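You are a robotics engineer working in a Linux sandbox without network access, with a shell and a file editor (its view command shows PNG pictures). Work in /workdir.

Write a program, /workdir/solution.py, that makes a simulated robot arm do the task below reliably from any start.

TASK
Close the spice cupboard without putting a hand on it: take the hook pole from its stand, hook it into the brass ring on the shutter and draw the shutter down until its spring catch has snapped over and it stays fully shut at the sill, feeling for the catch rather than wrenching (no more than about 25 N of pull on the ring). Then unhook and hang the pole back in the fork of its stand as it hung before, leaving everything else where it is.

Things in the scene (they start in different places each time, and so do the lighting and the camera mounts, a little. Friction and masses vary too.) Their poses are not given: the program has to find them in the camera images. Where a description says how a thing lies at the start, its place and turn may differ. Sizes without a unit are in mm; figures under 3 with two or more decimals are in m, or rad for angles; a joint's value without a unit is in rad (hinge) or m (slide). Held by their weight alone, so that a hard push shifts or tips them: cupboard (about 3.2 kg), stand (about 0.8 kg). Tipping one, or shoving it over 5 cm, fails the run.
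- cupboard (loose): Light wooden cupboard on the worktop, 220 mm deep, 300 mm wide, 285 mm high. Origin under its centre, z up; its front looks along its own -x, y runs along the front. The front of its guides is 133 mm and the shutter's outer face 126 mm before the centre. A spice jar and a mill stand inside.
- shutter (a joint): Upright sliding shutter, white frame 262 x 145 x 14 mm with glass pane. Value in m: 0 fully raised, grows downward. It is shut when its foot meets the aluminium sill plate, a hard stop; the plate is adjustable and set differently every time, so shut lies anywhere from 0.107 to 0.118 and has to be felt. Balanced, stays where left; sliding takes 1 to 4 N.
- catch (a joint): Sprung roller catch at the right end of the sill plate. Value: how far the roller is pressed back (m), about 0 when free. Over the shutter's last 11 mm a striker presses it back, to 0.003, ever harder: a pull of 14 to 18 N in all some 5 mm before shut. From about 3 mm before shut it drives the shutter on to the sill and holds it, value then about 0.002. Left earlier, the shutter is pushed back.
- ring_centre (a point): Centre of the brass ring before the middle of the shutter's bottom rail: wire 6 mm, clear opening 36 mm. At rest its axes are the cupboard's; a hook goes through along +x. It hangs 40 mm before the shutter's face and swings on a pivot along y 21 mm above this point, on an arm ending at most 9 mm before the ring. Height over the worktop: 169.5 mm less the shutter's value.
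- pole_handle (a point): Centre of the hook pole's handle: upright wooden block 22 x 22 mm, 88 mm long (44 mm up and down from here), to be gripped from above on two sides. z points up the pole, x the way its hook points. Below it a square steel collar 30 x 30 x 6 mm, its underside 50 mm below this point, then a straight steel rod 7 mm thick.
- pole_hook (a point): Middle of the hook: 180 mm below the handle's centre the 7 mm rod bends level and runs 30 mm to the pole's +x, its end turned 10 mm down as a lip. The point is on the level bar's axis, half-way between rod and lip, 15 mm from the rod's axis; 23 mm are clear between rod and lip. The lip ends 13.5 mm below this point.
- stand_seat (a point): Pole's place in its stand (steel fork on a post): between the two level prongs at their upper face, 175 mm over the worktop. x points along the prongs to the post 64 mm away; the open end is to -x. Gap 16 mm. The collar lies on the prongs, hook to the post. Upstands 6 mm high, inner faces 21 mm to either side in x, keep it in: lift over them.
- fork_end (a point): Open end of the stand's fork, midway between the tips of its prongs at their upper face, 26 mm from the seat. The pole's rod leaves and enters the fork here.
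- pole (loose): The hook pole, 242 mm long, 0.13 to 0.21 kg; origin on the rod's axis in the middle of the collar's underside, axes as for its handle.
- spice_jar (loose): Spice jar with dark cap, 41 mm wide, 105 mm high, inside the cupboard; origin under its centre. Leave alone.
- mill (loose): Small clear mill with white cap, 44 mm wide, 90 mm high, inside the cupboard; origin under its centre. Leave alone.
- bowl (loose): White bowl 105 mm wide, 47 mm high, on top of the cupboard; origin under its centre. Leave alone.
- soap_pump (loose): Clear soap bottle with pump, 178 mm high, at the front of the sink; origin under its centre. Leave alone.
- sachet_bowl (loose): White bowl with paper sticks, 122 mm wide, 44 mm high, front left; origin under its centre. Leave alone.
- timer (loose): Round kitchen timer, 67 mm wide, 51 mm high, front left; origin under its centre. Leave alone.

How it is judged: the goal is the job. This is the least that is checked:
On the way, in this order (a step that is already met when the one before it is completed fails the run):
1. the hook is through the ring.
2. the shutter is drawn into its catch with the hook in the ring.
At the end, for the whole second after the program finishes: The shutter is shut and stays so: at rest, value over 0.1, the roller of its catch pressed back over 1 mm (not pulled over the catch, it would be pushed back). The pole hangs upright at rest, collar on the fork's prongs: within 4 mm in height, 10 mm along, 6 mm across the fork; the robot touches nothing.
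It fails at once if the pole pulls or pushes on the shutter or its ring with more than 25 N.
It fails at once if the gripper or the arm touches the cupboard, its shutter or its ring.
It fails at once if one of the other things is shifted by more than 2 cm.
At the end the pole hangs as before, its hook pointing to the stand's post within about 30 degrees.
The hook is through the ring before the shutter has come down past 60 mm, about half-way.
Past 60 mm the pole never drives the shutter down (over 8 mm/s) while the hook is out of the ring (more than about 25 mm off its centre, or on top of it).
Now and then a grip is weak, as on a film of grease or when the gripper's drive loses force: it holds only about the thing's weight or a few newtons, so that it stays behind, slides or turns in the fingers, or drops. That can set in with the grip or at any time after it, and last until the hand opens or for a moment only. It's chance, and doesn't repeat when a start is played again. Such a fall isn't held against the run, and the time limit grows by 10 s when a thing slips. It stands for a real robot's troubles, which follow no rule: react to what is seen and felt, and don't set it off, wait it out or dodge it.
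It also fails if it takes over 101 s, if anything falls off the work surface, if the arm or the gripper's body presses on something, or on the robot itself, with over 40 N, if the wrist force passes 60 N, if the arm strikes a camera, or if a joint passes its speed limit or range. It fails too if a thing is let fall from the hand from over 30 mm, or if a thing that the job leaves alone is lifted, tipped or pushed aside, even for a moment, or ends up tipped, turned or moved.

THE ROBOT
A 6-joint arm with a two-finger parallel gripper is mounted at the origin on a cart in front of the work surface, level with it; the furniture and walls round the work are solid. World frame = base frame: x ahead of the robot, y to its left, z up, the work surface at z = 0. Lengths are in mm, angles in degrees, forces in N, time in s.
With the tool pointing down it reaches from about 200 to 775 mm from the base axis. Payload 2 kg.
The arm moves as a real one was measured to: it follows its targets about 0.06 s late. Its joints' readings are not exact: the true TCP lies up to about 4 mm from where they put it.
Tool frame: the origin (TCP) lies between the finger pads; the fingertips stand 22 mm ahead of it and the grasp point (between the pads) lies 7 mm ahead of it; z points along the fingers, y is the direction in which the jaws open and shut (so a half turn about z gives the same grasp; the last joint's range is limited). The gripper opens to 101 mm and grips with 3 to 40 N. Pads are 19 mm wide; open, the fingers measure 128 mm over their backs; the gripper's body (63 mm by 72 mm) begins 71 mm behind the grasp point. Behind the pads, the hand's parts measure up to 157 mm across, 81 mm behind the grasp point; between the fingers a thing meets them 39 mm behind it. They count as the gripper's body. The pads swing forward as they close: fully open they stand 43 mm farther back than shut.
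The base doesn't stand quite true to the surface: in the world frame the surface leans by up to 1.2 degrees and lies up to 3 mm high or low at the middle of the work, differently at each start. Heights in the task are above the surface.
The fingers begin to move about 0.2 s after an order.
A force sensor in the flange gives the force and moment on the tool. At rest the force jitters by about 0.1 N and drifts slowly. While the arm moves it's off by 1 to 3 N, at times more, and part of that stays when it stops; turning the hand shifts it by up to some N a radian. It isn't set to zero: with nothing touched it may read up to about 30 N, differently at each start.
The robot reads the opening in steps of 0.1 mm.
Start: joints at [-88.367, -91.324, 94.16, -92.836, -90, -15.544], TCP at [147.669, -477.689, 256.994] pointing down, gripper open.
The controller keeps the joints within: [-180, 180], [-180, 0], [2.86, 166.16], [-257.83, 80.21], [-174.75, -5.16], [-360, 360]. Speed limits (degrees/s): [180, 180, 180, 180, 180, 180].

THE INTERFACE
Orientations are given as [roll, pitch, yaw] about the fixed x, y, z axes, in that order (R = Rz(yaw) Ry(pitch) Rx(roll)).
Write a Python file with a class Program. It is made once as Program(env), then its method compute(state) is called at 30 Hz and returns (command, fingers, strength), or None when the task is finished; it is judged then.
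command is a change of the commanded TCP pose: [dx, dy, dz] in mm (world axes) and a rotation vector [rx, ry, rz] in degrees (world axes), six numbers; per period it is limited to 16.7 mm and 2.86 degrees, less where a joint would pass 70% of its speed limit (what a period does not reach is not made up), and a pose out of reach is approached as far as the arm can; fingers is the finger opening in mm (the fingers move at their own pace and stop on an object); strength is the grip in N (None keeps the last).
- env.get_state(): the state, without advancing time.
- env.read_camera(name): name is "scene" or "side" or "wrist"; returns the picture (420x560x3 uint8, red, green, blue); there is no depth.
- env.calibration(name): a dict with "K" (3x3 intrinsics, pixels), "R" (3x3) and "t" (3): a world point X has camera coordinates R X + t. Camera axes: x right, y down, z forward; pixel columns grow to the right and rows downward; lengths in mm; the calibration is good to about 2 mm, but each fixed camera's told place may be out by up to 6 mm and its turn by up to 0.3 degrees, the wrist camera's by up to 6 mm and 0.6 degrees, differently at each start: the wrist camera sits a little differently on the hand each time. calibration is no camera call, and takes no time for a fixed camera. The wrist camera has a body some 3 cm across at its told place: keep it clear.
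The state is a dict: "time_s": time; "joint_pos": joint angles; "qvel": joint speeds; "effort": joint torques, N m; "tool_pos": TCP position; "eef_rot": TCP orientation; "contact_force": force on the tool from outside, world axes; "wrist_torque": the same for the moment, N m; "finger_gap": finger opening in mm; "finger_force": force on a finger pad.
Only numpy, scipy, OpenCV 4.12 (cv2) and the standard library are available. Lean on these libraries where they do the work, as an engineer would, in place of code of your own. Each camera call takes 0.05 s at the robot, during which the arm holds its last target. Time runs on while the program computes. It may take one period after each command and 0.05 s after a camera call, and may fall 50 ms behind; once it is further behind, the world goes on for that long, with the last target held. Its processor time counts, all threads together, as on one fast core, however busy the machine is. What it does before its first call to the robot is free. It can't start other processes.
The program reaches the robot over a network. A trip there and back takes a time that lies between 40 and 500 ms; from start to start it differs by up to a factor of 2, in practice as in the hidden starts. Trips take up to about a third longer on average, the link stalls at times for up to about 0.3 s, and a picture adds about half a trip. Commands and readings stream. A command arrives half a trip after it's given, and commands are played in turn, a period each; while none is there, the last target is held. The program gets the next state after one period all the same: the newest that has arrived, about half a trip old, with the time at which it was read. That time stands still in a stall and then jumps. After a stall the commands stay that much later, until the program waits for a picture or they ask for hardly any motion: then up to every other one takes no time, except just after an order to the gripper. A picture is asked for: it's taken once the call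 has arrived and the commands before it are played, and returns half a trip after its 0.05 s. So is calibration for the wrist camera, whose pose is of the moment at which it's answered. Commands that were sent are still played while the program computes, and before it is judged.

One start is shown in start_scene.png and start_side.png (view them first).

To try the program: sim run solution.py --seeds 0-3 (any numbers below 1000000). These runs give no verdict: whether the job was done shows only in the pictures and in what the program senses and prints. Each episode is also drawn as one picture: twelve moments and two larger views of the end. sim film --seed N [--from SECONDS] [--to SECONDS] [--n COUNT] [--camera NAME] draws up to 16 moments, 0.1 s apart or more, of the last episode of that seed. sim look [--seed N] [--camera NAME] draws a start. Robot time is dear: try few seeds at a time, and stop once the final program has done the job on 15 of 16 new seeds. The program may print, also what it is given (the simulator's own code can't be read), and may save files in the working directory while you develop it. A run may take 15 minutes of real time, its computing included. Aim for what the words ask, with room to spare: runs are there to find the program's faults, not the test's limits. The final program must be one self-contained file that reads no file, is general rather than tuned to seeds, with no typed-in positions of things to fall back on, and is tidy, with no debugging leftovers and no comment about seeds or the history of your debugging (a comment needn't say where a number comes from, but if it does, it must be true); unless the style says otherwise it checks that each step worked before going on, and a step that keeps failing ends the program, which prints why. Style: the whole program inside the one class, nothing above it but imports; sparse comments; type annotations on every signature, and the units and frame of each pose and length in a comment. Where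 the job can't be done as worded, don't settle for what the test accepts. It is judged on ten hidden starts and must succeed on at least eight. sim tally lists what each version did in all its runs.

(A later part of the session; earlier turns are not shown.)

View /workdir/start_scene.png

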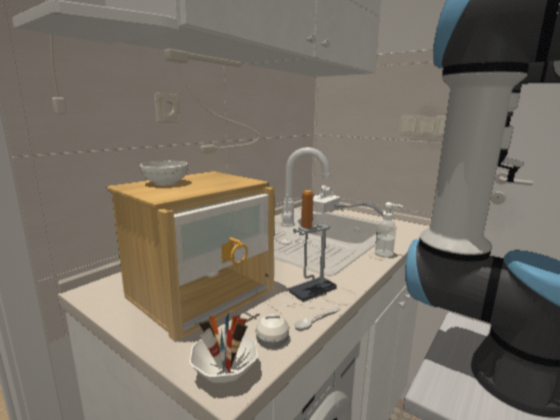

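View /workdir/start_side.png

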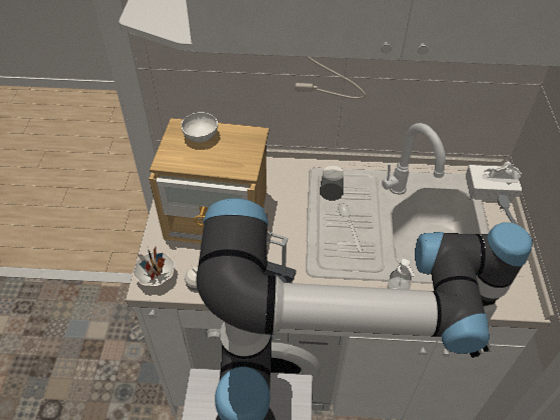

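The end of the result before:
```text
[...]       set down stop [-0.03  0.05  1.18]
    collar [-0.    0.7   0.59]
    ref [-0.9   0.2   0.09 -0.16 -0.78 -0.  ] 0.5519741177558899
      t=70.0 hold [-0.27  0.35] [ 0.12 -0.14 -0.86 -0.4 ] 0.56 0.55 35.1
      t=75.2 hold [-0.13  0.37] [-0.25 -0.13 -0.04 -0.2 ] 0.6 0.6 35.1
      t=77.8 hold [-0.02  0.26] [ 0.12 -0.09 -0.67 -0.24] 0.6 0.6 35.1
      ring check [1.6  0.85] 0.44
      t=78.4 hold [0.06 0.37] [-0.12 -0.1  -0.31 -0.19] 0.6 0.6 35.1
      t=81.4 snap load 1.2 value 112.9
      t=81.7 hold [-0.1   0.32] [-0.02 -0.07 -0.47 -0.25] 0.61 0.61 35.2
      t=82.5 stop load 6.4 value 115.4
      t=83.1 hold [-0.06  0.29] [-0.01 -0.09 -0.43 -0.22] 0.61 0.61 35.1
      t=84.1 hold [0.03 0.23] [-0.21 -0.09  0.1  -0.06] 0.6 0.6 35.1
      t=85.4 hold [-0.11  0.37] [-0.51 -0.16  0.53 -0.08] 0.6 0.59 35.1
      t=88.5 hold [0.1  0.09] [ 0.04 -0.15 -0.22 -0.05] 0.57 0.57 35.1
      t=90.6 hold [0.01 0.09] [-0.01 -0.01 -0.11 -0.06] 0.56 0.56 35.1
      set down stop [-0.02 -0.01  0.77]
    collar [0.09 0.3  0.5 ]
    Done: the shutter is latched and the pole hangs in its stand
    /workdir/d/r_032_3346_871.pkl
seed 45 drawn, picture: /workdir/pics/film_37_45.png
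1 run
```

```bash
cd /workdir; . ./inj.sh; inj 46 '"s.shut",21.975,99' & inj 47 '"s.shut",21.96,99'; wait; for f in o_46.txt o_47.txt; do head -2 $f; sed -n '/INJECT/,$p' $f | grep -v caps; done
```

```text
seed 46: ran (54.48 s, 1.43 s of it while the program computed)
  peaks (forces smoothed over 0.04 s; joint_speed as a share of its limit): {'wrist_N': 11.61, 'joint_speed': 0.47}
    INJECT 37.95 [-389.11   91.4    -2.25] [  0.26   0.02 -14.5 ]
      t=39.3 hold [0.04 0.17] [ 0.52 -0.15 -1.52 -0.34] 0.55 0.55 5.8
      t=40.8 hold [0.   0.35] [-0.19 -0.2  -0.12 -0.16] 0.54 0.54 5.8
      t=44.6 hold [0.12 0.26] [-0.33 -0.36  0.37  0.  ] 0.49 0.49 5.8
      t=47.0 hold [0.23 0.2 ] [ 0.04 -0.07 -0.42 -0.09] 0.48 0.48 5.8
      set down stop [0.02 0.01 0.05]
    collar [-0.29 -0.02  0.52]
    Done: the shutter is latched and the pole hangs in its stand
    /workdir/d/r_033_3417_9.pkl
seed 46 drawn, picture: /workdir/pics/film_39_46.png
1 run
seed 47: ran (56.92 s, 1.35 s of it while the program computed)
  peaks (forces smoothed over 0.04 s; joint_speed as a share of its limit): {'wrist_N': 11.9, 'joint_speed': 0.47}
    INJECT 37.5 [-117.61   97.74   -4.3 ] [  0.33  -0.05 -14.43]
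      t=38.9 hold [-27.66  -6.77] [-4.55  0.23 20.79 -2.39] 0.58 0.58 0.6
    The pole stays behind in the ring: gripping it again
      t=41.1 hold [11.31  8.59] [-5.68  0.15 -0.19 -0.15] 0.6 0.6 35.1
      t=42.5 hold [-0.17  0.26] [-0.22  0.01  0.06 -0.15] 0.59 0.59 34.8
      t=43.9 hold [-0.06  0.09] [-0.29 -0.13  0.49  0.03] 0.59 0.59 34.8
      t=46.8 hold [-0.6  0.1] [-1.08  0.83  2.23  0.2 ] 0.56 0.56 34.8
      t=49.0 hold [-0.57  0.11] [-0.86  0.04  1.69  0.1 ] 0.54 0.54 34.8
      set down stop [-0.02 -0.01  2.09]
    collar [0.83 0.38 0.2 ]
    Done: the shutter is latched and the pole hangs in its stand
    /workdir/d/r_034_3418_759.pkl
seed 47 drawn, picture: /workdir/pics/film_38_47.png
1 run
```

```bash
cd /workdir; sim film --seed 47 --from 37.5 --to 44.5 --n 12 --camera scene; python3 show.py -1 14 22 35 50
```

View /workdir/m.png

View /workdir/m0.png

```text
picture: /workdir/pics/part_0_47.png
```

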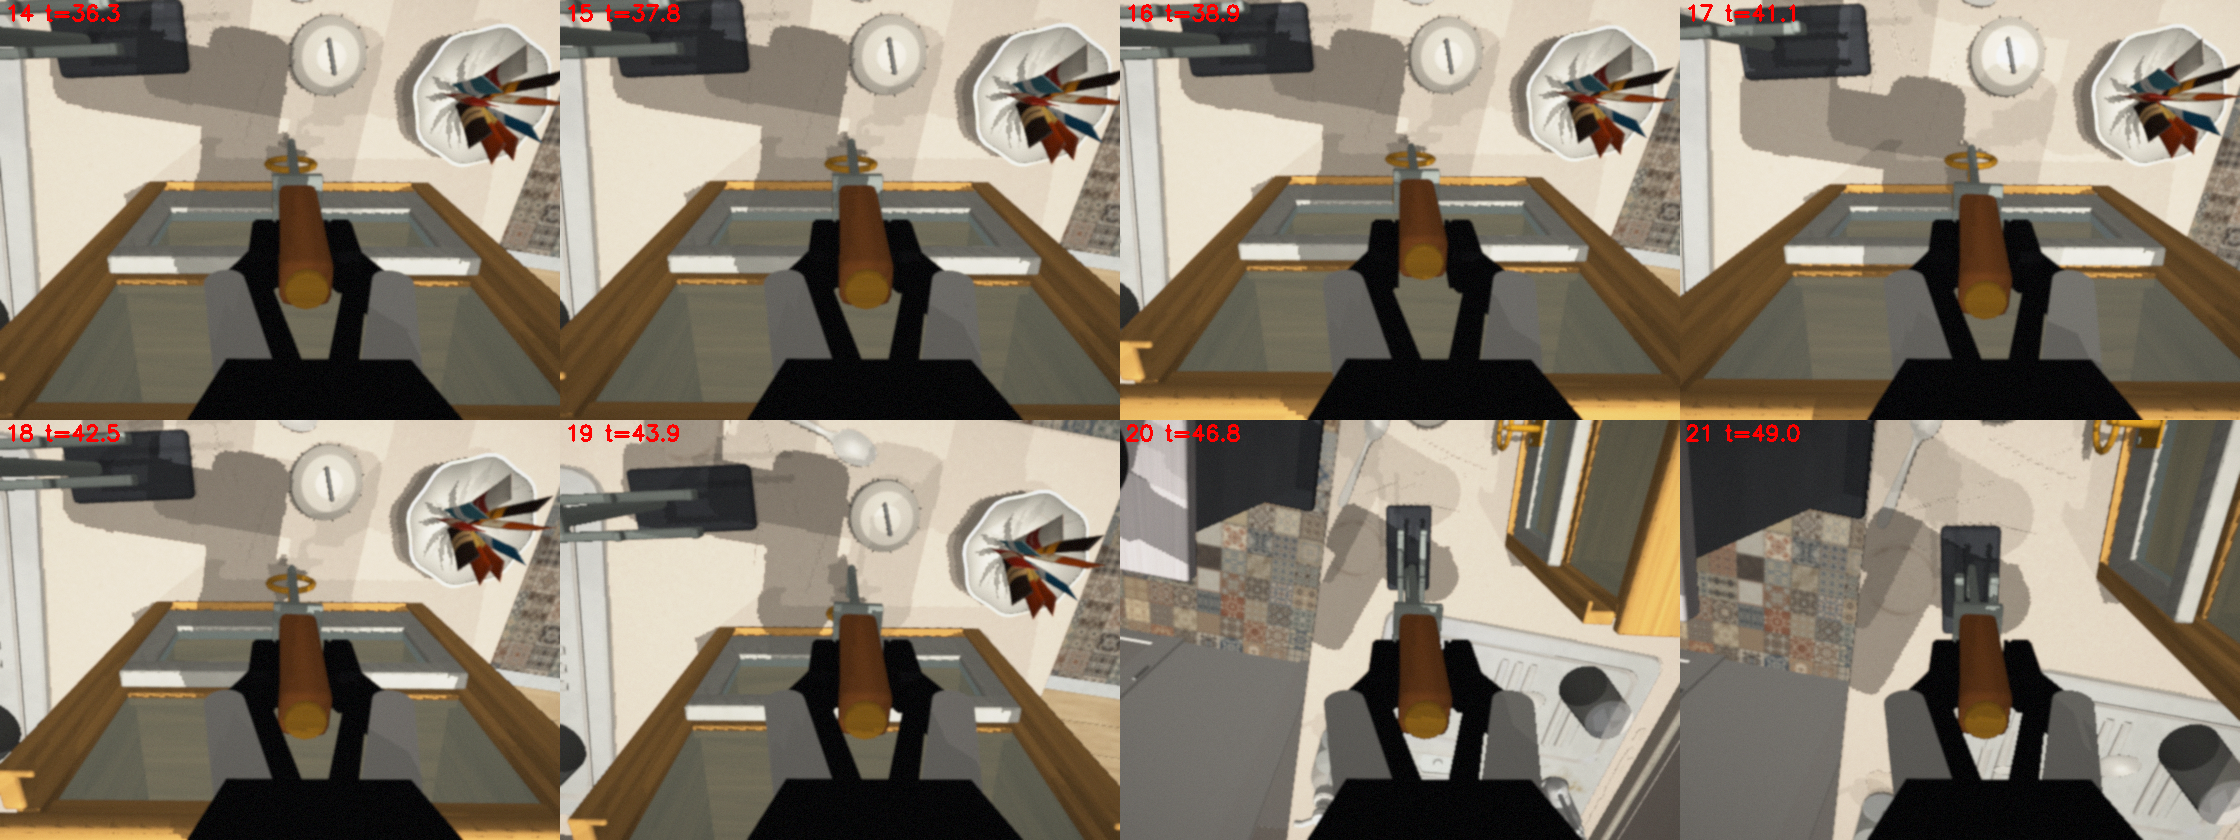

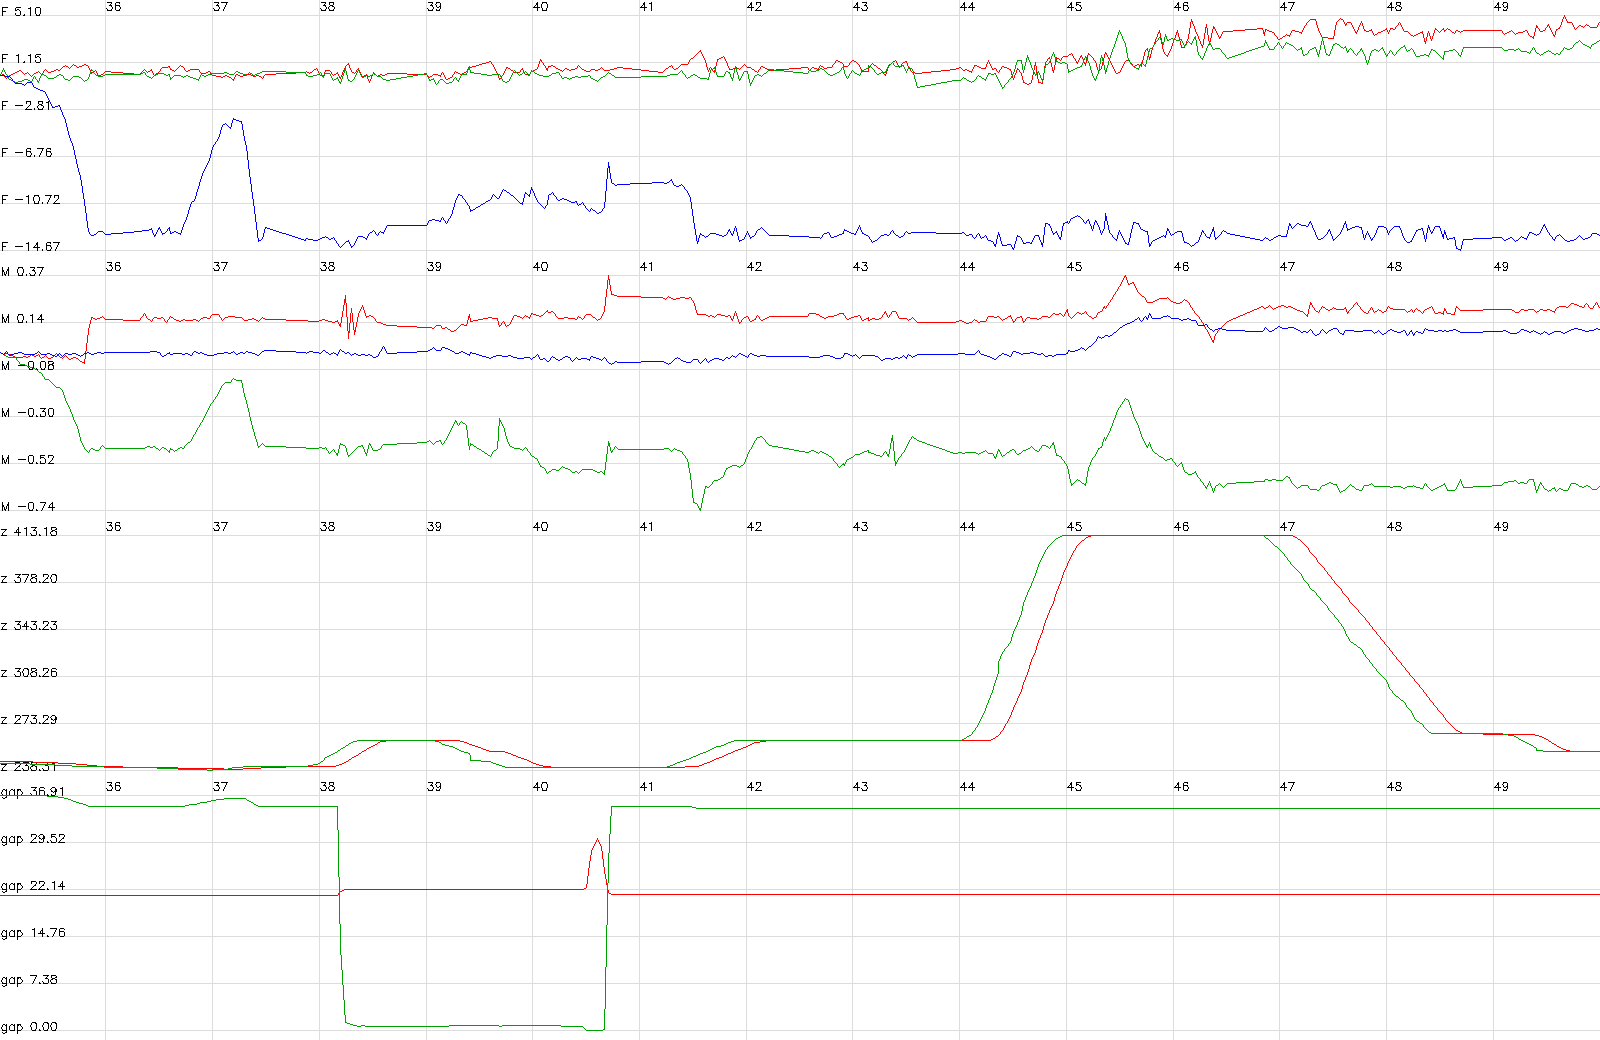

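```bash
cd /workdir; cp solution.py v2.py; cat > solution.py <<'E'
from collections import deque
from collections.abc import Generator, Sequence
from copy import copy
from operator import itemgetter
from typing import Any

import cv2
import numpy as np
from numpy.typing import ArrayLike
from scipy.optimize import differential_evolution, least_squares
from scipy.signal import convolve
from scipy.spatial.transform import Rotation


class Program:
    """Shuts the cupboard's shutter with the hook pole and hangs the pole back.

    Lengths are in mm, angles in degrees, forces in N, time in s. A pose is a 4x4 matrix, in the
    world frame unless its comment names another. The ring's frame has the cupboard's axes.
    """

    Steps = Generator[np.ndarray, None, Any]  # yields one motion command per period
    RATE = 30.0  # Hz
    STRENGTH = 40.0  # N

    CAP_Z, BAR_Z = 98.5, -130.0  # mm, pole frame: the brass cap's top, the hook's level bar
    SEAT_HEIGHT, RING_HEIGHT = 175.0, 169.5  # mm over the worktop, the shutter fully raised
    CLEAR = 168.0  # mm, seat frame: the collar's height when the hook is above the fork
    REACH = 20.0  # mm, pole frame: the ring's wire crosses the bar this far from the rod
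    LEAN = 4.0  # degrees towards the cupboard, so that the hand pushes nearly through the wire
    PASSING, BEARING = 5.5, -14.5  # mm, ring frame: the bar in the opening, the bar on the wire
    STANDOFF = 30.0  # mm, ring frame: drawn back this far, the hook is clear of the ring
    GRIP_DEPTH = 25.0  # mm, tool frame: the cap lies this far behind the TCP
    OPENING = 40.0  # mm between the pads when they pass the handle

    # mm, world: TCP places from which the wrist camera overlooks the worktop
    SURVEY = tuple((440.0, y, 460.0) for y in (-225.0, -115.0, -5.0, 105.0))
    # mm, tool frame: inner corners of the fully open fingertips on the camera's side
    FINGERTIPS = np.array([[9.0, -50.35, -23.2], [9.0, 50.35, -23.2]])
    # px from those corners: the fingers' outlines in the wrist picture
    FINGER_OUTLINES = (((-58, 54), (-36, 5), (-30, 0), (0, 0), (4.3, 36.6), (0, 54)),
                       ((0, 56), (-7.7, 37.6), (0, 0), (31.6, 0), (76, 56)))

    class Failure(Exception):
        """The job cannot be completed."""

    class Upset(Exception):
        """A step went wrong in a way that another try may mend."""

    class Dropped(Exception):
        """The pole is no longer between the fingers."""

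    class View:
        """A wrist picture reduced to what the fits use, with the pose it was taken from."""

        def __init__(self, picture: np.ndarray, lens: np.ndarray, mount: np.ndarray,
                     tool: np.ndarray) -> None:
            # lens: px; mount: mm, tool to camera frame, shared by all views; tool: mm, world
            self.lens, self.mount, self.tool = lens, mount, tool
            red, green, blue = cv2.split(cv2.GaussianBlur(picture.astype(np.float32), (0, 0), 0.8))
            self.grey = np.log((red + green + blue) / 3 + 25)
            # Nearly blind to shadows: brass > wood > worktop > steel
            self.yellow = (green - blue) / (red + 15)
            self.slope = np.dstack([self.gradient(self.yellow), self.gradient(self.grey) / 4])

        @staticmethod
        def gradient(image: np.ndarray) -> np.ndarray:
            smooth = cv2.GaussianBlur(image, (0, 0), 1.0)
            return cv2.merge([cv2.Sobel(smooth, -1, 1, 0), cv2.Sobel(smooth, -1, 0, 1)]) / 8

        @staticmethod
        def sample(image: np.ndarray, pixels: np.ndarray) -> np.ndarray:
            return cv2.remap(image, pixels.astype(np.float32), None, cv2.INTER_LINEAR)

        @property
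        def matrix(self) -> np.ndarray:
            return self.lens @ (self.mount @ np.linalg.inv(self.tool))[:3]

        def project(self, points: np.ndarray) -> np.ndarray:
            """World points (mm) to pixels."""
            matrix = self.matrix
            rays = points @ matrix[:, :3].T + matrix[:, 3]
            return rays[..., :2] / rays[..., 2:]

        def without_wood(self) -> "Program.View":
            """A copy with no edges on or next to the handle and the cupboard."""
            wood = cv2.morphologyEx((self.yellow > 0.25).astype(np.uint8), cv2.MORPH_OPEN, None)
            view = copy(self)
            view.slope = self.slope * (1 - cv2.dilate(wood, None, iterations=4))[..., None]
            return view

    def __init__(self, env: Any) -> None:
        cv2.setNumThreads(1)
        self.env = env
        self.state = env.get_state()
        self.target = self.tool_pose()  # mm, world: the commanded TCP pose
        self.fingers = 101.0  # mm: the commanded opening
        self.forces: deque[np.ndarray] = deque(maxlen=8)  # N, world axes
        told = env.calibration("wrist")
        self.lens = np.array(told["K"])
        # mm, tool to camera frame: as told, and as refined from the pictures
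        self.told_mount = np.vstack([np.c_[told["R"], told["t"]], [0, 0, 0, 1]]) @ self.target
        self.mount = self.told_mount.copy()
        self.view: Program.View | None = None  # the latest picture
        # mm, world: the stand's seat, the ring's centre, the top of the hanging pole's cap
        self.seat, self.ring, self.cap = np.eye(4), np.eye(4), np.zeros(3)
        # mm, tool frame: the pole's pose in the hand as it should be, as it is, as last seen
        self.grip = self.pose((0, 0, self.CAP_Z - self.GRIP_DEPTH), 180, 0, 180)
        self.held: np.ndarray | None = None
        self.seen = self.grip
        self.slid = 0.0  # px: how far the handle has moved in the picture during this grip
        self.slant = 0.0  # degrees, ring frame: the direction in which the hook enters
        self.shut = False
        self.steps = self.job()

    def compute(self, state: dict[str, Any]) -> tuple[np.ndarray, float, float] | None:
        self.state = state
        self.forces.append(np.array(state["contact_force"]))
        try:
            return next(self.steps), self.fingers, self.STRENGTH
        except StopIteration:
            return None
        except self.Failure as failure:
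            print(f"Stopped: {failure}")
            return None

    # Geometry

    @staticmethod
    def pose(place: ArrayLike = (0, 0, 0), roll: ArrayLike = 0, pitch: ArrayLike = 0,
             yaw: ArrayLike = 0) -> np.ndarray:
        """One pose, or a stack of them, from mm and degrees in the parent's frame."""
        angles = np.stack(np.broadcast_arrays(roll, pitch, yaw), -1)
        matrix = np.zeros((*np.broadcast_shapes(np.shape(place), angles.shape)[:-1], 4, 4))
        matrix[..., :3, :3] = Rotation.from_euler("xyz", angles, degrees=True).as_matrix()
        matrix[..., :3, 3], matrix[..., 3, 3] = place, 1
        return matrix

    @staticmethod
    def heading(pose: np.ndarray) -> float:
        return float(np.degrees(np.arctan2(pose[1, 0], pose[0, 0])))

    @staticmethod
    def local(frame: np.ndarray, point: np.ndarray) -> np.ndarray:
        """A world point in another frame (mm)."""
        return (point - frame[:3, 3]) @ frame[:3, :3]

    @staticmethod
    def difference(start: np.ndarray, end: np.ndarray) -> np.ndarray:
        """Shift (mm) and rotation vector (degrees) between two poses, in their parent's axes."""
        turn = Rotation.from_matrix(end[:3, :3] @ start[:3, :3].T).as_rotvec(degrees=True)
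        return np.r_[end[:3, 3] - start[:3, 3], turn]

    def tool_pose(self) -> np.ndarray:
        return self.pose(self.state["tool_pos"], *self.state["eef_rot"])

    def level(self, place: ArrayLike, yaw: float) -> np.ndarray:
        """Pose at a world point (mm), square to the worktop."""
        pose = self.seat @ self.pose(yaw=yaw - self.heading(self.seat))
        pose[:3, 3] = place
        return pose

    def hand_at(self, place: ArrayLike, yaw: float) -> np.ndarray:
        """Tool pose at a world point (mm), pointing down, with the camera looking along yaw."""
        return self.level(place, yaw) @ self.pose(roll=180, yaw=180)

    def pole_at_seat(self, height: float) -> np.ndarray:
        """Pole pose with its collar at a height (mm, seat frame)."""
        return self.seat @ self.pose((0, 0, height))

    def pole_at_ring(self, height: float, slant: float = 0.0, back: float = 0.0,
                     lean: float = LEAN) -> np.ndarray:
        """Pole pose with its bar at a height, drawn back along the slant (mm, ring frame)."""
        return (self.ring @ self.pose(yaw=slant) @ self.pose((-back, 0, height), pitch=lean)
                @ self.pose((-self.REACH, 0, -self.BAR_Z)))

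    def bar(self) -> np.ndarray:
        """The point of the held pole's bar that is meant to lie on the wire (mm, ring frame)."""
        pole = self.tool_pose() @ self.held
        return self.local(self.ring, pole[:3] @ [self.REACH, 0, self.BAR_Z, 1])

    def shutter_value(self) -> float:
        """How far the shutter has come down (mm), to within some 5 mm."""
        return self.RING_HEIGHT - self.SEAT_HEIGHT - self.local(self.seat, self.ring[:3, 3])[2]

    def choose_slant(self) -> float:
        """The straightest way into the ring that keeps the rod clear of the stand's fork."""
        def clearance(slant: float) -> float:
            rods = [self.pole_at_ring(0, slant, back)[:3] @ [0, 0, -100, 1]
                    for back in np.linspace(10, self.STANDOFF, 3)]  # mm, world
            rods = self.local(self.seat, np.array(rods))[:, :2]  # mm, seat frame
            return min(18.0, np.linalg.norm(rods - rods.clip((-26, -14), (70, 14)), axis=1).min())

        return max((0, -15, 15, -30, 30, -42, 42), key=clearance)

    def route(self, goal: np.ndarray) -> list[np.ndarray]:
        """Poses that take the held pole over the fork and round the cupboard's corner to goal."""
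        to_ring = np.linalg.inv(self.ring)
        here, there = to_ring @ self.target @ self.held, to_ring @ goal  # mm, ring frame
        here[2, 3] = there[2, 3] = (to_ring @ self.pole_at_seat(self.CLEAR))[2, 3]
        front, rear = sorted((here, there), key=itemgetter((0, 3)))
        across, along = np.abs(front[:2, 3] - rear[:2, 3])
        share = across / (across + along + 1)
        corner = self.pose(rear[:3, 3] - [across, 0, 0],
                           yaw=(1 - share) * self.heading(rear) + share * self.heading(front))
        return [self.ring @ here, self.ring @ corner, self.ring @ there, goal]

    # Motion

    def command(self, change: np.ndarray) -> np.ndarray:
        """Books one period's change of the target (mm and degrees, world axes)."""
        if self.held is not None and self.state["finger_gap"] < 12:
            self.held = None
            raise self.Dropped
        turn = Rotation.from_rotvec(change[3:], degrees=True).as_matrix()
        self.target[:3, :3] = turn @ self.target[:3, :3]
        self.target[:3, 3] += change[:3]
        return change

    def wait(self, seconds: float) -> Steps:
        for _ in range(round(seconds * self.RATE)):
            yield self.command(np.zeros(6))

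    def settle(self) -> Steps:
        for _ in range(round(1.2 * self.RATE)):
            yield self.command(np.zeros(6))
            error = np.abs(self.difference(self.tool_pose(), self.target)).max()
            if error < 0.4:
                return
        if error > 3:
            self.target = self.tool_pose()  # the controller dropped part of the motion

    def force(self) -> np.ndarray:
        return np.median(list(self.forces)[-3:], 0)

    def tare(self) -> Steps:
        yield from self.settle()
        yield from self.wait(0.2)
        return np.mean(self.forces, 0)

    def move(self, *goals: np.ndarray, speed: float = 240.0, guard: float = np.inf) -> Steps:
        """Takes the TCP through world poses at speed (mm/s); backs off from a force over guard."""
        changes, last = [], self.target
        for goal in goals:
            change = self.difference(last, goal)
            seconds = max(np.linalg.norm(change[:3]) / speed, np.linalg.norm(change[3:]) / 72)
            count = int(seconds * self.RATE) + 1
            changes += [change / count] * count
            last = goal
        window = np.hanning(15 if speed > 100 else 9)
        zero, start = self.force(), self.tool_pose()
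        trail: deque[np.ndarray] = deque(maxlen=6)  # mm, world: where the TCP has just been
        for change in convolve(changes, window[:, None] / window.sum()):
            trail.append(self.tool_pose())
            turned = np.radians(np.linalg.norm(self.difference(start, trail[-1])[3:]))
            extra = self.force() - zero  # turning the hand shifts the sensor's sideways zero
            if max(abs(extra[2]), np.hypot(*extra[:2]) - 15 * turned) > guard:
                yield from self.move(trail[0], speed=100)
                raise self.Upset("the pole or the hand met something")
            yield self.command(change)
        yield self.command(self.difference(self.target, last))

    def carry(self, *goals: np.ndarray, speed: float = 220.0, guard: float = 10.0) -> Steps:
        """Takes the held pole through world poses at speed (mm/s)."""
        yield from self.move(*(goal @ np.linalg.inv(self.held) for goal in goals),
                             speed=speed, guard=guard)

    def press(self, zero: np.ndarray, limit: float, depth: float, lead: float) -> Steps:
        """Creeps down by at most depth (mm); returns what it felt: "stop", "snap" or "nothing".

        The target stays about lead (mm) ahead of the reported TCP, which bounds the force however
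        late the readings come.
        """
        down = -self.seat[:3, 2]
        floor = down @ self.target[:3, 3] + depth  # mm, world, measured along down
        trace, peak, stamp = [], 0.0, -1.0
        for _ in range(round(20 * self.RATE)):
            load, reached = (self.force() - zero)[2], down @ self.state["tool_pos"]
            trace.append((reached, load))
            peak = max(peak, load)
            rise = load - min(earlier for place, earlier in trace if place > reached - 1)
            if load > limit or (load > 16.5 and rise > 5):  # the catch is softer than 5 N/mm here
                return "stop"
            if peak > 10 and load < min(5.0, 0.3 * peak):
                return "snap"
            aim = down @ self.target[:3, 3]
            if aim > floor:
                break
            least = 0.02 if self.state["time_s"] > stamp else 0.0  # mm
            stamp = self.state["time_s"]
            step = np.clip(reached + lead - aim, least, lead / 7)  # mm
            yield self.command(np.r_[down * step, 0, 0, 0])
        return "nothing"

    def gripping(self) -> bool:
        return self.state["finger_force"] > 0.45 * self.STRENGTH

    def set_fingers(self, opening: float) -> Steps:
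        """Moves the fingers to an opening (mm); at 0, until they grip."""
        self.fingers = opening
        for _ in range(round(1.6 * self.RATE)):
            yield self.command(np.zeros(6))
            if abs(self.state["finger_gap"] - opening) < 2 or (opening == 0 and self.gripping()):
                return

    # Edge models and their fit

    @staticmethod
    def edges(corners: ArrayLike, yellow: float, grey: float = 0.0, radius: float = 0.0,
              spacing: float = 5.0) -> np.ndarray:
        """Rows of point, tangent, radius and two weights along a path (mm, the thing's frame).

        With a radius the path is the axis of a round bar, else an outline running anticlockwise
        as the camera sees it. yellow weighs a step in colour, positive if the inside is the
        yellower; grey weighs a step in brightness either way.
        """
        rows = []
        corners = np.array(corners, float)
        for start, run in zip(corners, np.diff(corners, axis=0)):
            count = max(1, round(np.linalg.norm(run) / spacing))
            for share in (np.arange(count) + 0.5) / count:
                for side in (1, -1) if radius else (1,):
                    rows.append([*(start + share * run), *(side * run), radius, yellow, grey])
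        return np.array(rows)

    def cap_model(self, height: float = 0.0) -> np.ndarray:
        angles = np.linspace(0, 2 * np.pi, 21)
        rim = np.c_[9.2 * np.cos(angles), 9.2 * np.sin(angles), 0 * angles + height]  # mm
        return self.edges(rim, 1, spacing=1.5)

    def pole_model(self) -> np.ndarray:
        # mm, pole frame, seen from behind the hook: cap, handle, collar, rod, the rod's bend
        return np.vstack([
            self.cap_model(self.CAP_Z),
            self.edges([(-8, 10.8, 88), (-8, 10.8, 10)], 1),
            self.edges([(-8, -10.8, 10), (-8, -10.8, 88)], 1),
            self.edges([(-9, 7, 6.5), (-9, -7, 6.5)], 1, spacing=1.2),
            self.edges([(-15, 15, 0), (-15, -15, 0)], -0.6, 0.6, spacing=3),
            self.edges([(0, 0, -127), (0, 0, -80)], -0.6, 0.6, 3.5, spacing=15),
            self.edges([(0, -1.5, -130), (0, 1.5, -130)], -0.6, 0.6, 3.5, spacing=0.5)[1::2]])

    def ring_model(self) -> np.ndarray:
        # mm, ring frame: the wire and the arm that it hangs from
        angles = np.linspace(0, 2 * np.pi, 25)
        wire = 21 * np.c_[0 * angles, np.cos(angles), np.sin(angles)]
        return np.vstack([self.edges(wire, 1, radius=3),
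                          self.edges([(6, 0, 21), (30, 0, 21)], 1, radius=4)])

    def stand_model(self) -> np.ndarray:
        # mm, seat frame: foot plate, post, crosspiece, the prongs beside the collar, their tips
        plate = [(-25.5, -30), (94.5, -30), (94.5, 30), (-25.5, 30), (-25.5, -30)]
        return np.vstack([
            self.edges([(x, y, -170) for x, y in plate], -0.6, 0.6, spacing=8),
            self.edges([(64, 0, -120), (64, 0, -20)], -1, 0.4, 5.5, spacing=15),
            self.edges([(70, -13, -1), (70, 13, -1)], -0.8, 0.8, spacing=2),
            *(self.edges([(start, y, -1.5), (end, y, -1.5)], -0.8, 0.8, 3.2, spacing=4)
              for start, end in ((-26, -16), (17, 57)) for y in (-11, 11)),
            *(self.edges([(-26, y + 2, -2), (-26, y - 2, -2)], -0.8, 0.8, spacing=1)
              for y in (-11, 11))])

    @staticmethod
    def agreement(view: View, model: np.ndarray, poses: np.ndarray) -> np.ndarray:
        """How well a model's edges lie on the picture's, about 0 to 1, for many world poses."""
        matrices = (view.matrix @ poses).astype(np.float32)
        model = model.astype(np.float32)
        rays = matrices[..., :3] @ model[:, :3].T + matrices[..., 3:]
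        ahead = matrices[..., :3] @ model[:, 3:6].T
        depth = np.maximum(rays[:, 2:], 1)  # mm, camera frame
        pixels = rays[:, :2] / depth
        along = ahead[:, :2] - pixels * ahead[:, 2:]
        outward = np.stack([-along[:, 1], along[:, 0]], 1)
        outward /= np.linalg.norm(outward, axis=1, keepdims=True) + 1e-6
        pixels += outward * model[:, 6] * float(view.lens[0, 0]) / depth
        slope = cv2.remap(view.slope, pixels[:, 0], pixels[:, 1], cv2.INTER_LINEAR)
        by_u, by_v = slope[..., ::2], slope[..., 1::2]
        across = by_u * outward[:, 0, :, None] + by_v * outward[:, 1, :, None]
        across /= np.sqrt(by_u**2 + by_v**2) + 0.025
        return (model[:, 8] * np.abs(across[..., 1]) - model[:, 7] * across[..., 0]).mean(1)

    def fit(self, views: Sequence[View], model: np.ndarray, guess: np.ndarray,
            span: Sequence[float], effort: int = 50) -> tuple[np.ndarray, float]:
        """The best world pose within +-span (mm and degrees, the guess's frame).

        Also returns the agreement that it reaches in two views, or in the only one.
        """
        free = np.flatnonzero(span)

        def poses(values: np.ndarray) -> np.ndarray:
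            full = np.zeros((6, values.shape[1]))
            full[free] = values
            return guess @ self.pose(full[:3].T, *full[3:])

        def cost(values: np.ndarray) -> np.ndarray:
            tried = poses(values)
            return -np.mean([self.agreement(view, model, tried) for view in views], 0)

        bounds = np.outer(np.array(span)[free], [-1, 1])
        first = np.random.default_rng(0).uniform(*bounds.T, (12 * effort, len(free)))
        best = poses(differential_evolution(
            cost, bounds, init=first[np.argsort(cost(first.T))[:effort]], maxiter=35, tol=0.003,
            mutation=(0.3, 0.8), recombination=0.9, polish=False, vectorized=True,
            updating="deferred", rng=0).x[:, None])
        return best[0], sorted(self.agreement(view, model, best)[0] for view in views)[-2:][0]

    # Finding things

    def look(self) -> Steps:
        yield from self.settle()
        picture = self.env.read_camera("wrist")
        self.state = self.env.get_state()
        self.view = self.View(picture, self.lens, self.mount, self.tool_pose())
        return self.view

    def find_fingertips(self, views: Sequence[View]) -> np.ndarray:
        """Pixels of FINGERTIPS, from the mean of pictures taken with the hand fully open."""
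        slope = self.View.gradient(np.mean([view.grey for view in views], 0))
        slope /= np.linalg.norm(slope, axis=2, keepdims=True) + 0.06
        told = self.FINGERTIPS @ self.told_mount[:3, :3].T + self.told_mount[:3, 3]  # mm, camera
        tips = (told / told[:, 2:] @ self.lens.T)[:, :2]
        for tip, outline in zip(tips, self.FINGER_OUTLINES):
            model = self.edges(np.pad(outline, ((0, 0), (0, 1))), 1, spacing=2)
            outward = model[:, [4, 3]] * [1, -1] / np.linalg.norm(model[:, 3:5], axis=1)[:, None]
            for reach, step in ((28, 1), (1, 0.2)):
                shifts = np.mgrid[-reach:reach:step, -reach:reach:step].reshape(2, -1).T
                seen = self.View.sample(slope, tip + shifts[:, None] + model[:, :2])
                tip += shifts[(seen * outward).sum((1, 2)).argmax()]
        return tips

    def cap_sightings(self, views: Sequence[View], within: float
                      ) -> list[tuple[View, np.ndarray]]:
        """The cap's pixel in each view that shows it within some mm of where it is thought."""
        model, span = self.cap_model(), (within, within, 0, 0, 0, 0)
        fits = [self.fit([view], model, self.pose(self.cap), span, 40) for view in views]
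        return [(view, view.project(pose[:3, 3]))
                for view, (pose, match) in zip(views, fits) if match > 0.45]

    def calibrate(self, views: Sequence[View], with_cap: bool) -> None:
        """Refines the camera's mount from the fingertips and, together with its place, the cap."""
        tips = self.find_fingertips(views)
        sightings = self.cap_sightings(views, 12) if with_cap else []
        if with_cap and len(sightings) < 2:
            raise self.Failure("the pole's cap is not seen from two places")
        fingertips = self.FINGERTIPS @ views[0].tool[:3, :3].T + views[0].tool[:3, 3]  # mm, world

        def residuals(values: np.ndarray) -> np.ndarray:
            self.mount[:] = self.pose(values[:3], *values[3:6]) @ self.told_mount
            return np.concatenate([
                values[:3] / 3.5, values[3:6] / 0.35, values[6:] / 100,
                (views[0].project(fingertips) - tips).ravel(),
                *((view.project(self.cap + values[6:]) - pixel) / 0.6
                  for view, pixel in sightings)])

        best = least_squares(residuals, np.zeros(9), loss="soft_l1", f_scale=1.5).x
        self.mount[:] = self.pose(best[:3], *best[3:6]) @ self.told_mount
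        self.cap = self.cap + best[6:]

    def brass_places(self, views: Sequence[View], heights: ArrayLike, size: int) -> np.ndarray:
        """World points (mm) at given heights where two views show brass under size (px) wide."""
        x, y = np.mgrid[-100:220:2, -290:370:2] + np.mean(self.SURVEY, 0)[:2, None, None]
        grid = np.vstack([np.dstack([x, y, np.full(x.shape, height)]) for height in heights])
        scores, kernel = [], np.ones((size, size))
        for view in views:
            brass = cv2.morphologyEx(view.yellow.clip(0)**4, cv2.MORPH_TOPHAT, kernel)
            scores.append(view.sample(cv2.GaussianBlur(brass, (0, 0), 7), view.project(grid)))
        score, places = np.sort(scores, 0)[-2], []
        for _ in range(5):
            places.append(grid.reshape(-1, 3)[score.argmax()])
            score[np.linalg.norm((grid - places[-1])[..., :2], axis=2) < 30] = -1
        return np.array(places)

    def best_fit(self, views: Sequence[View], model: np.ndarray, places: np.ndarray,
                 span: Sequence[float], effort: int) -> np.ndarray:
        """The best of the world poses fitted around several world points (mm)."""
        fits = [self.fit(views, model, self.pose(place), span, effort) for place in places]
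        return max(fits, key=itemgetter(1))[0]

    def overview(self, views: Sequence[View]) -> None:
        """Finds the cap, the stand and the ring roughly."""
        self.calibrate(views, with_cap=False)
        caps = self.brass_places(views, [self.SEAT_HEIGHT + self.CAP_Z], 41)
        self.cap = self.best_fit(views, self.cap_model(), caps, (10, 10, 10, 0, 0, 0), 40)[:3, 3]
        self.calibrate(views, with_cap=True)
        self.seat, _ = self.fit([view.without_wood() for view in views], self.stand_model(),
                                self.pose(self.cap - [0, 0, self.CAP_Z]), (5, 5, 0, 0, 0, 180), 80)
        brackets = self.brass_places(views, self.RING_HEIGHT + np.arange(-45, 20, 8), 17)
        self.ring = self.best_fit(views, self.ring_model(), brackets - (8, 0, 8),
                                  (28, 22, 35, 0, 0, 35), 120)

    def view_ring(self) -> Steps:
        views = []
        rise = max(170, self.cap[2] + 50 - self.ring[2, 3])  # mm, ring frame
        for side in (95, -95):
            place = self.ring[:3] @ [45 - 0.73 * rise, side, rise, 1]  # mm, world
            yield from self.move(self.hand_at(place, self.heading(self.ring)))
            views.append((yield from self.look()))
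        return views

    def view_stand(self, *turns: float) -> Steps:
        views = []
        for turn in turns:
            place = self.cap + [0, 0, 50 + abs(turn) / 2]  # mm, world
            yield from self.move(self.hand_at(place, self.heading(self.seat) + turn))
            views.append((yield from self.look()))
        return views

    def fit_stand(self, views: Sequence[View]) -> None:
        """Refines the seat's pose, and with it the worktop's lean."""
        self.calibrate(views, with_cap=True)
        guess = self.level(self.cap - [0, 0, self.CAP_Z], self.heading(self.seat))
        seat, match = self.fit([view.without_wood() for view in views], self.stand_model(),
                               guess, (4, 6, 0, 1.4, 1.4, 6))
        if match < 0.25:
            raise self.Failure("the stand is not seen")
        # The fork's ends are faint, so the place where the pole hangs counts as much
        self.seat = seat @ self.pose((self.local(seat, self.cap)[0] / 2, 0, 0))

    def fit_ring(self, views: Sequence[View], doubt: float) -> None:
        """Refines the ring's pose, whose height may be out by doubt (mm)."""
        ring, match = self.fit(views, self.ring_model(), self.ring, (10, 8, doubt, 0, 0, 12))
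        if match < 0.22:
            raise self.Failure("the ring is not seen")
        self.ring = self.level(ring[:3, 3], self.heading(ring))
        # mm, ring frame: the cupboard's front edge on the worktop gives the better heading
        foot = self.ring @ self.pose((33, 0, self.shutter_value() - self.RING_HEIGHT))
        foot, _ = self.fit(views, self.edges([(0, 130, 0), (0, -130, 0)], 1), foot,
                           (9, 0, 0, 0, 0, 10), 30)
        self.ring = self.level(ring[:3, 3], self.heading(foot))
        self.slant = self.choose_slant()

    def survey(self) -> Steps:
        views = []
        for place in self.SURVEY:
            yield from self.move(self.hand_at(place, 0))
            views.append((yield from self.look()))
        self.overview(views)
        views += yield from self.view_ring()
        views += yield from self.view_stand(45, -35, 0)
        self.fit_stand(views)
        self.fit_ring(views, 14)

    def find_pole(self) -> Steps:
        """Finds the pole in its stand again; returns its collar's place (mm, seat frame)."""
        self.cap = self.seat[:3] @ [0, 0, self.CAP_Z, 1]
        sightings = []
        for turn in (0, 40, -35) if self.shut else (40, 0, -35):
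            sightings += self.cap_sightings((yield from self.view_stand(turn)), 20)
            if len(sightings) == 2:
                views, pixels = zip(*sightings)
                cap = cv2.triangulatePoints(views[0].matrix, views[1].matrix, *pixels).ravel()
                self.cap = cap[:3] / cap[3]
                return self.local(self.seat, self.cap) - [0, 0, self.CAP_Z]
        raise self.Failure("the pole is not in its stand")

    def see_pole(self, guess: np.ndarray, span: Sequence[float], effort: int = 40
                 ) -> tuple[np.ndarray, float]:
        """Fits the held pole's pose (mm, tool frame) to the latest picture."""
        pads = np.linalg.inv(guess)[2] @ [0, 0, 7, 1]  # mm, pole frame: where it would pivot
        model = self.pole_model()
        model[:, 2] -= pads
        pivot, match = self.fit([self.view], model,
                                self.view.tool @ guess @ self.pose((0, 0, pads)), span, effort)
        return np.linalg.inv(self.view.tool) @ pivot @ self.pose((0, 0, -pads)), match

    def slipped(self) -> Steps:
        """Measures the pole's pose in the hand anew; returns whether it has changed."""
        view = yield from self.look()
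        near, far = (2.5, 1.5, 3, 1, 2, 0), (12, 0, 45, 0, 30, 0)  # mm and degrees, pole frame
        seen, match = self.see_pole(self.seen, near)
        other, other_match = self.see_pole(self.see_pole(self.seen, far, 150)[0], near)
        if other_match > match + 0.04:
            seen = other
        ends = np.array([[0, 0, self.CAP_Z, 1], [0, 0, 6, 1]])  # mm, pole frame: of the handle
        before, after = (view.project(ends @ (view.tool @ pose)[:3].T)
                         for pose in (self.seen, seen))
        shift = np.abs(after - before).max()  # px
        if shift < 3.5:
            return False
        print(f"{self.state['time_s']:.1f} s: the pole has moved in the fingers")
        self.slid += shift
        self.held = seen @ np.linalg.inv(self.seen) @ self.held
        self.seen = seen
        return True

    def check_grip(self) -> Steps:
        yield from self.slipped()
        if self.slid > 8:
            raise self.Upset("the pole has slipped too far")
        if not self.gripping():
            raise self.Upset("the grip is weak")

    # The job

    def take(self) -> Steps:
        """Grips the hanging pole and raises its collar over the upstands."""
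        place = self.cap - self.GRIP_DEPTH * self.seat[:3, 2]  # mm, world
        grasp = self.hand_at(place, self.heading(self.seat))
        self.fingers = self.OPENING
        yield from self.move(grasp @ self.pose((0, 0, -75)))
        yield from self.set_fingers(self.OPENING)
        yield from self.move(grasp, speed=90, guard=10)
        yield from self.settle()
        yield from self.set_fingers(0)
        if not (19 < self.state["finger_gap"] < 24 and self.gripping()):
            raise self.Upset("the fingers have no firm hold of the handle")
        self.held, self.slid = self.grip, 0.0
        yield from self.look()
        self.seen, _ = self.see_pole(self.grip, (4, 1.5, 4, 1, 3, 0))
        yield from self.carry(self.target @ self.held @ self.pose((0, 0, 10)),
                              self.pole_at_seat(16), speed=60, guard=14)
        yield from self.check_grip()

    def draw(self, travel: float) -> Steps:
        """Draws the shutter down by travel (mm) and sees that the ring has come along."""
        yield from self.carry(self.pole_at_ring(self.BEARING - travel), speed=45)
        self.ring = self.ring @ self.pose((0, 0, -travel))
        yield from self.check_grip()
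        ring, match = self.fit([self.view], self.ring_model(), self.ring, (7, 8, 0, 0, 0, 0), 30)
        shift = self.local(self.ring, ring[:3, 3])  # mm, ring frame
        if match < 0.18 or np.abs(shift).max() > 6:
            raise self.Upset("the ring is not on the hook")
        self.ring = self.ring @ self.pose((0, shift[1], 0))

    def follow_ring(self) -> None:
        """The ring is no higher than the hook in it lets it be."""
        self.ring = self.ring @ self.pose((0, 0, min(0, self.bar()[2] - self.BEARING)))

    def shut_shutter(self) -> Steps:
        """Hooks the ring, draws the shutter over its catch and feels for the sill behind it."""
        yield from self.carry(self.pole_at_ring(self.PASSING, self.slant),
                              self.pole_at_ring(self.PASSING), speed=35, guard=6)
        zero = yield from self.tare()
        # mm of shutter value: the catch begins at 96 or later, the sill lies at 107 to 118
        if self.shutter_value() < 70:
            yield from self.draw(8)
        yield from self.draw(max(0, 88 - self.shutter_value()))
        felt, slipped = "", False
        for _ in range(4):
            if felt == "snap" and not slipped:
                felt = yield from self.press(zero, 6, 7, 0.9)
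            else:  # a slip can feel like the snap: only a hard stop then tells that it is shut
                felt = yield from self.press(zero, 21, 136 - self.shutter_value(),
                                             1.0 if felt else 1.6)
            if felt == "stop":
                yield from self.move(self.tool_pose() @ self.pose((0, 0, -1.5)), speed=20)
            slipped = yield from self.slipped()
            self.follow_ring()
            print(f"{self.state['time_s']:.1f} s: felt {felt} at {self.shutter_value():.0f} mm")
            if felt == "stop" and not slipped and 96 < self.shutter_value() < 128:
                self.shut = True
                return
            askew = self.difference(self.pole_at_ring(0), self.target @ self.held)[3:]  # degrees
            if felt == "nothing" or np.linalg.norm(askew) > 5:
                break
        raise self.Upset("the catch and the sill were not felt")

    def regrip_in_ring(self) -> Steps:
        """Balances the pole on the ring's wire and takes a fresh grip on it."""
        print("The pole stays behind in the ring: gripping it again")
        balanced = self.pole_at_ring(self.BEARING, lean=8.5)
        yield from self.move(balanced @ np.linalg.inv(self.grip), speed=40, guard=14)
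        yield from self.settle()
        self.fingers = 30
        yield from self.wait(0.13)
        self.fingers = 0
        yield from self.wait(0.5)
        self.seen, self.held = self.grip @ np.linalg.inv(self.held) @ self.seen, self.grip
        yield from self.slipped()

    def unhook(self) -> Steps:
        for _ in range(4):
            try:
                if self.bar()[0] > -12:
                    self.follow_ring()
                    yield from self.carry(self.pole_at_ring(self.PASSING),
                                          self.pole_at_ring(self.PASSING, self.slant),
                                          speed=50, guard=14)
                    if (yield from self.slipped()):
                        if self.bar()[2] < self.BEARING + 8:
                            yield from self.regrip_in_ring()
                        continue
                yield from self.carry(self.pole_at_ring(self.PASSING, self.slant, self.STANDOFF),
                                      speed=45, guard=6)
            except self.Upset as upset:
                print(f"While unhooking, {upset}")
            yield from self.slipped()
            if self.bar()[0] < -17:
                return
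        raise self.Failure("the hook does not come out of the ring")

    def bring_back(self) -> Steps:
        """Takes the pole to its stand and passes the hook down between the prongs."""
        for _ in range(4):
            try:
                yield from self.carry(*self.route(self.pole_at_seat(self.CLEAR)))
                if not (yield from self.slipped()):
                    yield from self.carry(self.pole_at_seat(20), speed=100, guard=7)
                    return
            except self.Upset as upset:
                print(f"On the way back, {upset}")
                yield from self.slipped()
        raise self.Failure("the pole cannot be brought back to its stand")

    def set_down(self) -> Steps:
        """Lowers the collar until it is felt on the prongs, unless it lies there already."""
        yield from self.slipped()
        if self.local(self.seat, (self.target @ self.held)[:3, 3])[2] > 4:
            near = self.pole_at_seat(7 if self.slid > 8 else 3.5)
            yield from self.carry(self.pole_at_seat(12), near, speed=60, guard=np.inf)
            yield from self.press((yield from self.tare()), 2.5, 14, 0.8)

    def let_go(self) -> Steps:
        self.held = None
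        yield from self.set_fingers(self.OPENING)
        if self.state["finger_gap"] < 30:
            raise self.Failure("the fingers do not open")
        yield from self.move(self.target @ self.pose((0, 0, -65)), speed=150)

    def trip(self) -> Steps:
        """Takes the pole, shuts the shutter if it is still open, and hangs the pole back.

        Returns whether the hook has been at the ring.
        """
        lifted = hooked = False
        try:
            yield from self.take()
            if not self.shut:
                # Straight up, the hook between the prongs: the cupboard may stand too close to
                # the fork's open end for the hand to leave that way
                yield from self.carry(self.pole_at_seat(self.CLEAR), speed=100, guard=7)
                lifted = True
                before_ring = self.pole_at_ring(self.PASSING, self.slant, self.STANDOFF)
                yield from self.carry(*self.route(before_ring))
                yield from self.check_grip()
                hooked = True
                yield from self.shut_shutter()
        except self.Upset as upset:
            print(f"Trying again: {upset}")
            if lifted:
                yield from self.slipped()
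        if hooked:
            yield from self.unhook()
        if lifted:
            yield from self.bring_back()
        if self.held is not None:
            yield from self.set_down()
        yield from self.let_go()
        return hooked

    def job(self) -> Steps:
        yield from self.survey()
        for _ in range(5):
            hooked = dropped = False
            try:
                hooked = yield from self.trip()
            except self.Dropped:
                print("The pole has dropped: looking for it in its stand")
                dropped = True
                rise = max(0, self.cap[2] + 90 - self.target[2, 3])  # mm, world
                yield from self.move(self.pose((0, 0, rise)) @ self.target)
                self.fingers = self.OPENING
            if hooked and not self.shut:
                self.fit_ring((yield from self.view_ring()), 25)
            collar = yield from self.find_pole()  # mm, seat frame
            if self.shut and not dropped and (np.abs(collar) < (8, 5, 3)).all():
                print("Done: the shutter is latched and the pole hangs in its stand, "
                      f"{np.linalg.norm(collar):.1f} mm from the seat")
                return
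        raise self.Failure("the job is not done after five tries")
E
awk 'length>100' solution.py; cat > off6.py <<'E'
from show import *
import time
from solution import Program
np.set_printoptions(precision=2,suppress=True,linewidth=170)
class P(Program):
    def fit(s,views,model,guess,span,effort=50):
        r=super().fit(views,model,guess,span,effort)
        if len(views)>1: s.m.append(r[1])
        return r
for k in range(len(glob.glob('d/r_*'))):
  if k in (1,2,5,6,7,9,19,20): continue
  d=load(k)
  class E:
    def get_state(s): return d['log'][0][0]
    def calibration(s,c): return d['cal'][c]
  p=P(E());p.m=[]
  S=[s for s in d['shots'] if s[0]=='wrist'];n=[i for i,s in enumerate(S) if s[2]['finger_gap']<99][0]
  V=[p.View(im,p.lens,p.mount,p.pose(st['tool_pos'],*st['eef_rot'])) for c,im,st in S[:n]]
  t=time.process_time()
  try: p.overview([v for v in V if v.tool[2,3]>425]);r0=p.ring[:3,3].copy();p.fit_stand(V);p.fit_ring(V,14)
  except p.Failure as e: print('FAIL',e)
  m=np.array(p.m,float)
  print(k,'cap',np.sort(m[:5])[::-1][:2],'ring',np.sort(m[6:11])[::-1][[0,-1]],'final',m[11:],'dseat',(p.seat-d['attr']['seat'])[:3,3],'dring',(p.ring-d['attr']['ring'])[:2,3],'rough',r0-p.ring[:3,3],'v %.0f'%p.shutter_value(),p.slant,'%.2f'%(time.process_time()-t))
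E
python3 off6.py
```

```text
0 cap [0.68 0.22] ring [0.64 0.1 ] final [0.55 0.63 0.55] dseat [-0.43  0.72  0.17] dring [-0.34 -0.04] rough [ 2.1  -1.79 -1.87] v 36 0 0.75
3 cap [0.7  0.24] ring [0.46 0.16] final [0.37 0.6  0.63] dseat [-0.67  0.36  0.33] dring [-0.13  0.55] rough [-0.58  0.01 -1.27] v 17 0 0.72
4 cap [0.69 0.3 ] ring [0.43 0.15] final [0.4  0.5  0.49] dseat [-1.1   0.05 -0.09] dring [0.59 0.28] rough [-0.92  0.03  3.72] v 26 -42 0.73
8 cap [0.63 0.29] ring [0.56 0.21] final [0.51 0.55 0.62] dseat [0.29 0.69 0.06] dring [-0.1   0.01] rough [ 4.16  0.02 -3.78] v 28 0 0.67
10 cap [0.72 0.21] ring [0.55 0.12] final [0.55 0.56 0.58] dseat [0.2  1.29 0.09] dring [2.12 1.8 ] rough [ 0.4  -1.45 -1.87] v 5 0 0.68
11 cap [0.68 0.35] ring [0.56 0.13] final [0.52 0.65 0.57] dseat [0.02 2.98 0.04] dring [0.43 0.2 ] rough [-1.15  0.14  0.27] v 27 -15 0.74
12 cap [0.75 0.34] ring [0.43 0.07] final [0.4  0.58 0.68] dseat [-0.57 -0.37  0.35] dring [-0.78  0.62] rough [ 2.48  1.37 -4.57] v 32 0 0.78
13 cap [0.69 0.21] ring [0.47 0.14] final [0.5 0.6 0.6] dseat [0.05 2.07 0.02] dring [1.67 0.42] rough [1.67 1.59 0.18] v 22 0 0.73
14 cap [0.67 0.23] ring [0.38 0.11] final [0.58 0.5  0.59] dseat [-0.32  1.33  0.01] dring [0.03 1.18] rough [ 2.49  1.73 -2.08] v 18 0 0.72
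15 cap [0.74 0.31] ring [0.5  0.05] final [0.41 0.58 0.69] dseat [-0.35  0.64 -0.07] dring [-1.16  1.15] rough [-0.61 -1.36 -3.53] v 29 0 0.73
16 cap [0.7  0.26] ring [0.64 0.11] final [0.41 0.63 0.68] dseat [-0.35  0.76  0.02] dring [1.77 0.74] rough [ 0.8  -0.96 -0.35] v 29 0 0.76
17 cap [0.73 0.3 ] ring [0.62 0.17] final [0.38 0.61 0.6 ] dseat [ 0.09  0.6  -0.26] dring [-1.34 -0.29] rough [ 3.28  1.62 -3.62] v 40 0 0.77
18 cap [0.73 0.27] ring [0.42 0.06] final [0.36 0.52 0.69] dseat [-0.63  0.53 -0.14] dring [-1.25  0.78] rough [ 2.55  0.71 -3.84] v 29 0 0.73
21 cap [0.66 0.2 ] ring [0.5  0.08] final [0.52 0.61 0.62] dseat [-0.49  0.92  0.01] dring [0.35 0.45] rough [ 1.72 -0.43 -3.05] v 39 0 0.77
22 cap [0.72 0.32] ring [0.55 0.1 ] final [0.38 0.55 0.59] dseat [-0.25  0.77  0.17] dring [0.39 0.47] rough [ 1.51  2.25 -1.82] v 25 0 0.71
23 cap [0.63 0.3 ] ring [0.57 0.18] final [0.41 0.56 0.65] dseat [ 0.09 -0.04 -0.09] dring [0.16 0.82] rough [-0.5   1.22 -2.27] v 32 0 0.97
24 cap [0.72 0.13] ring [0.37 0.08] final [0.35 0.49 0.65] dseat [ 0.11  0.66 -0.03] dring [-1.19  1.3 ] rough [0.88 0.13 0.88] v 36 0 0.88
25 cap [0.69 0.24] ring [0.48 0.18] final [0.41 0.5  0.61] dseat [-0.21  0.76  0.1 ] dring [-0.73  0.56] rough [ 3.21  1.5  -1.52] v 29 0 0.87
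26 cap [0.68 0.26] ring [0.57 0.37] final [0.39 0.58 0.61] dseat [-0.14  0.76  0.03] dring [1.05 0.31] rough [-0.04 -0.64 -1.93] v 42 0 0.88
27 cap [0.7  0.32] ring [0.53 0.34] final [0.52 0.54 0.62] dseat [ 0.08 -0.19  0.32] dring [ 0.97 -0.03] rough [ 3.75 -0.92 -1.83] v 19 0 1.02
28 cap [0.7  0.28] ring [0.6  0.14] final [0.46 0.59 0.6 ] dseat [ 0.   -0.06 -0.01] dring [ 0.27 -0.04] rough [ 4.56  0.92 -0.12] v 27 0 1.01
29 cap [0.72 0.33] ring [0.57 0.09] final [0.43 0.57 0.64] dseat [ 0.15 -0.03 -0.07] dring [ 0.07 -0.95] rough [-0.17  0.12 -1.52] v 15 0 1.06
30 cap [0.7  0.16] ring [0.47 0.39] final [0.58 0.56 0.59] dseat [-0.13 -0.05 -0.04] dring [-0.64 -0.03] rough [ 1.03  1.1  -1.92] v 21 0 1.08
31 cap [0.69 0.32] ring [0.54 0.1 ] final [0.4  0.54 0.61] dseat [-0.13 -0.   -0.01] dring [-1.39  1.37] rough [ 4.72 -0.17 -0.63] v 21 0 1.03
32 cap [0.69 0.29] ring [0.53 0.12] final [0.46 0.53 0.65] dseat [ 0.05  0.02 -0.13] dring [3.94 0.33] rough [0.96 0.64 0.1 ] v 40 0 1.00
33 cap [0.72 0.32] ring [0.45 0.16] final [0.45 0.48 0.63] dseat [ 0.05 -0.07  0.13] dring [-0.35  0.75] rough [ 0.61 -0.28 -2.34] v 26 0 0.96
34 cap [0.71 0.34] ring [0.56 0.24] final [0.41 0.57 0.7 ] dseat [-0.04 -0.09  0.01] dring [-0.06 -0.19] rough [2.97 1.72 0.17] v 27 0 1.04
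```

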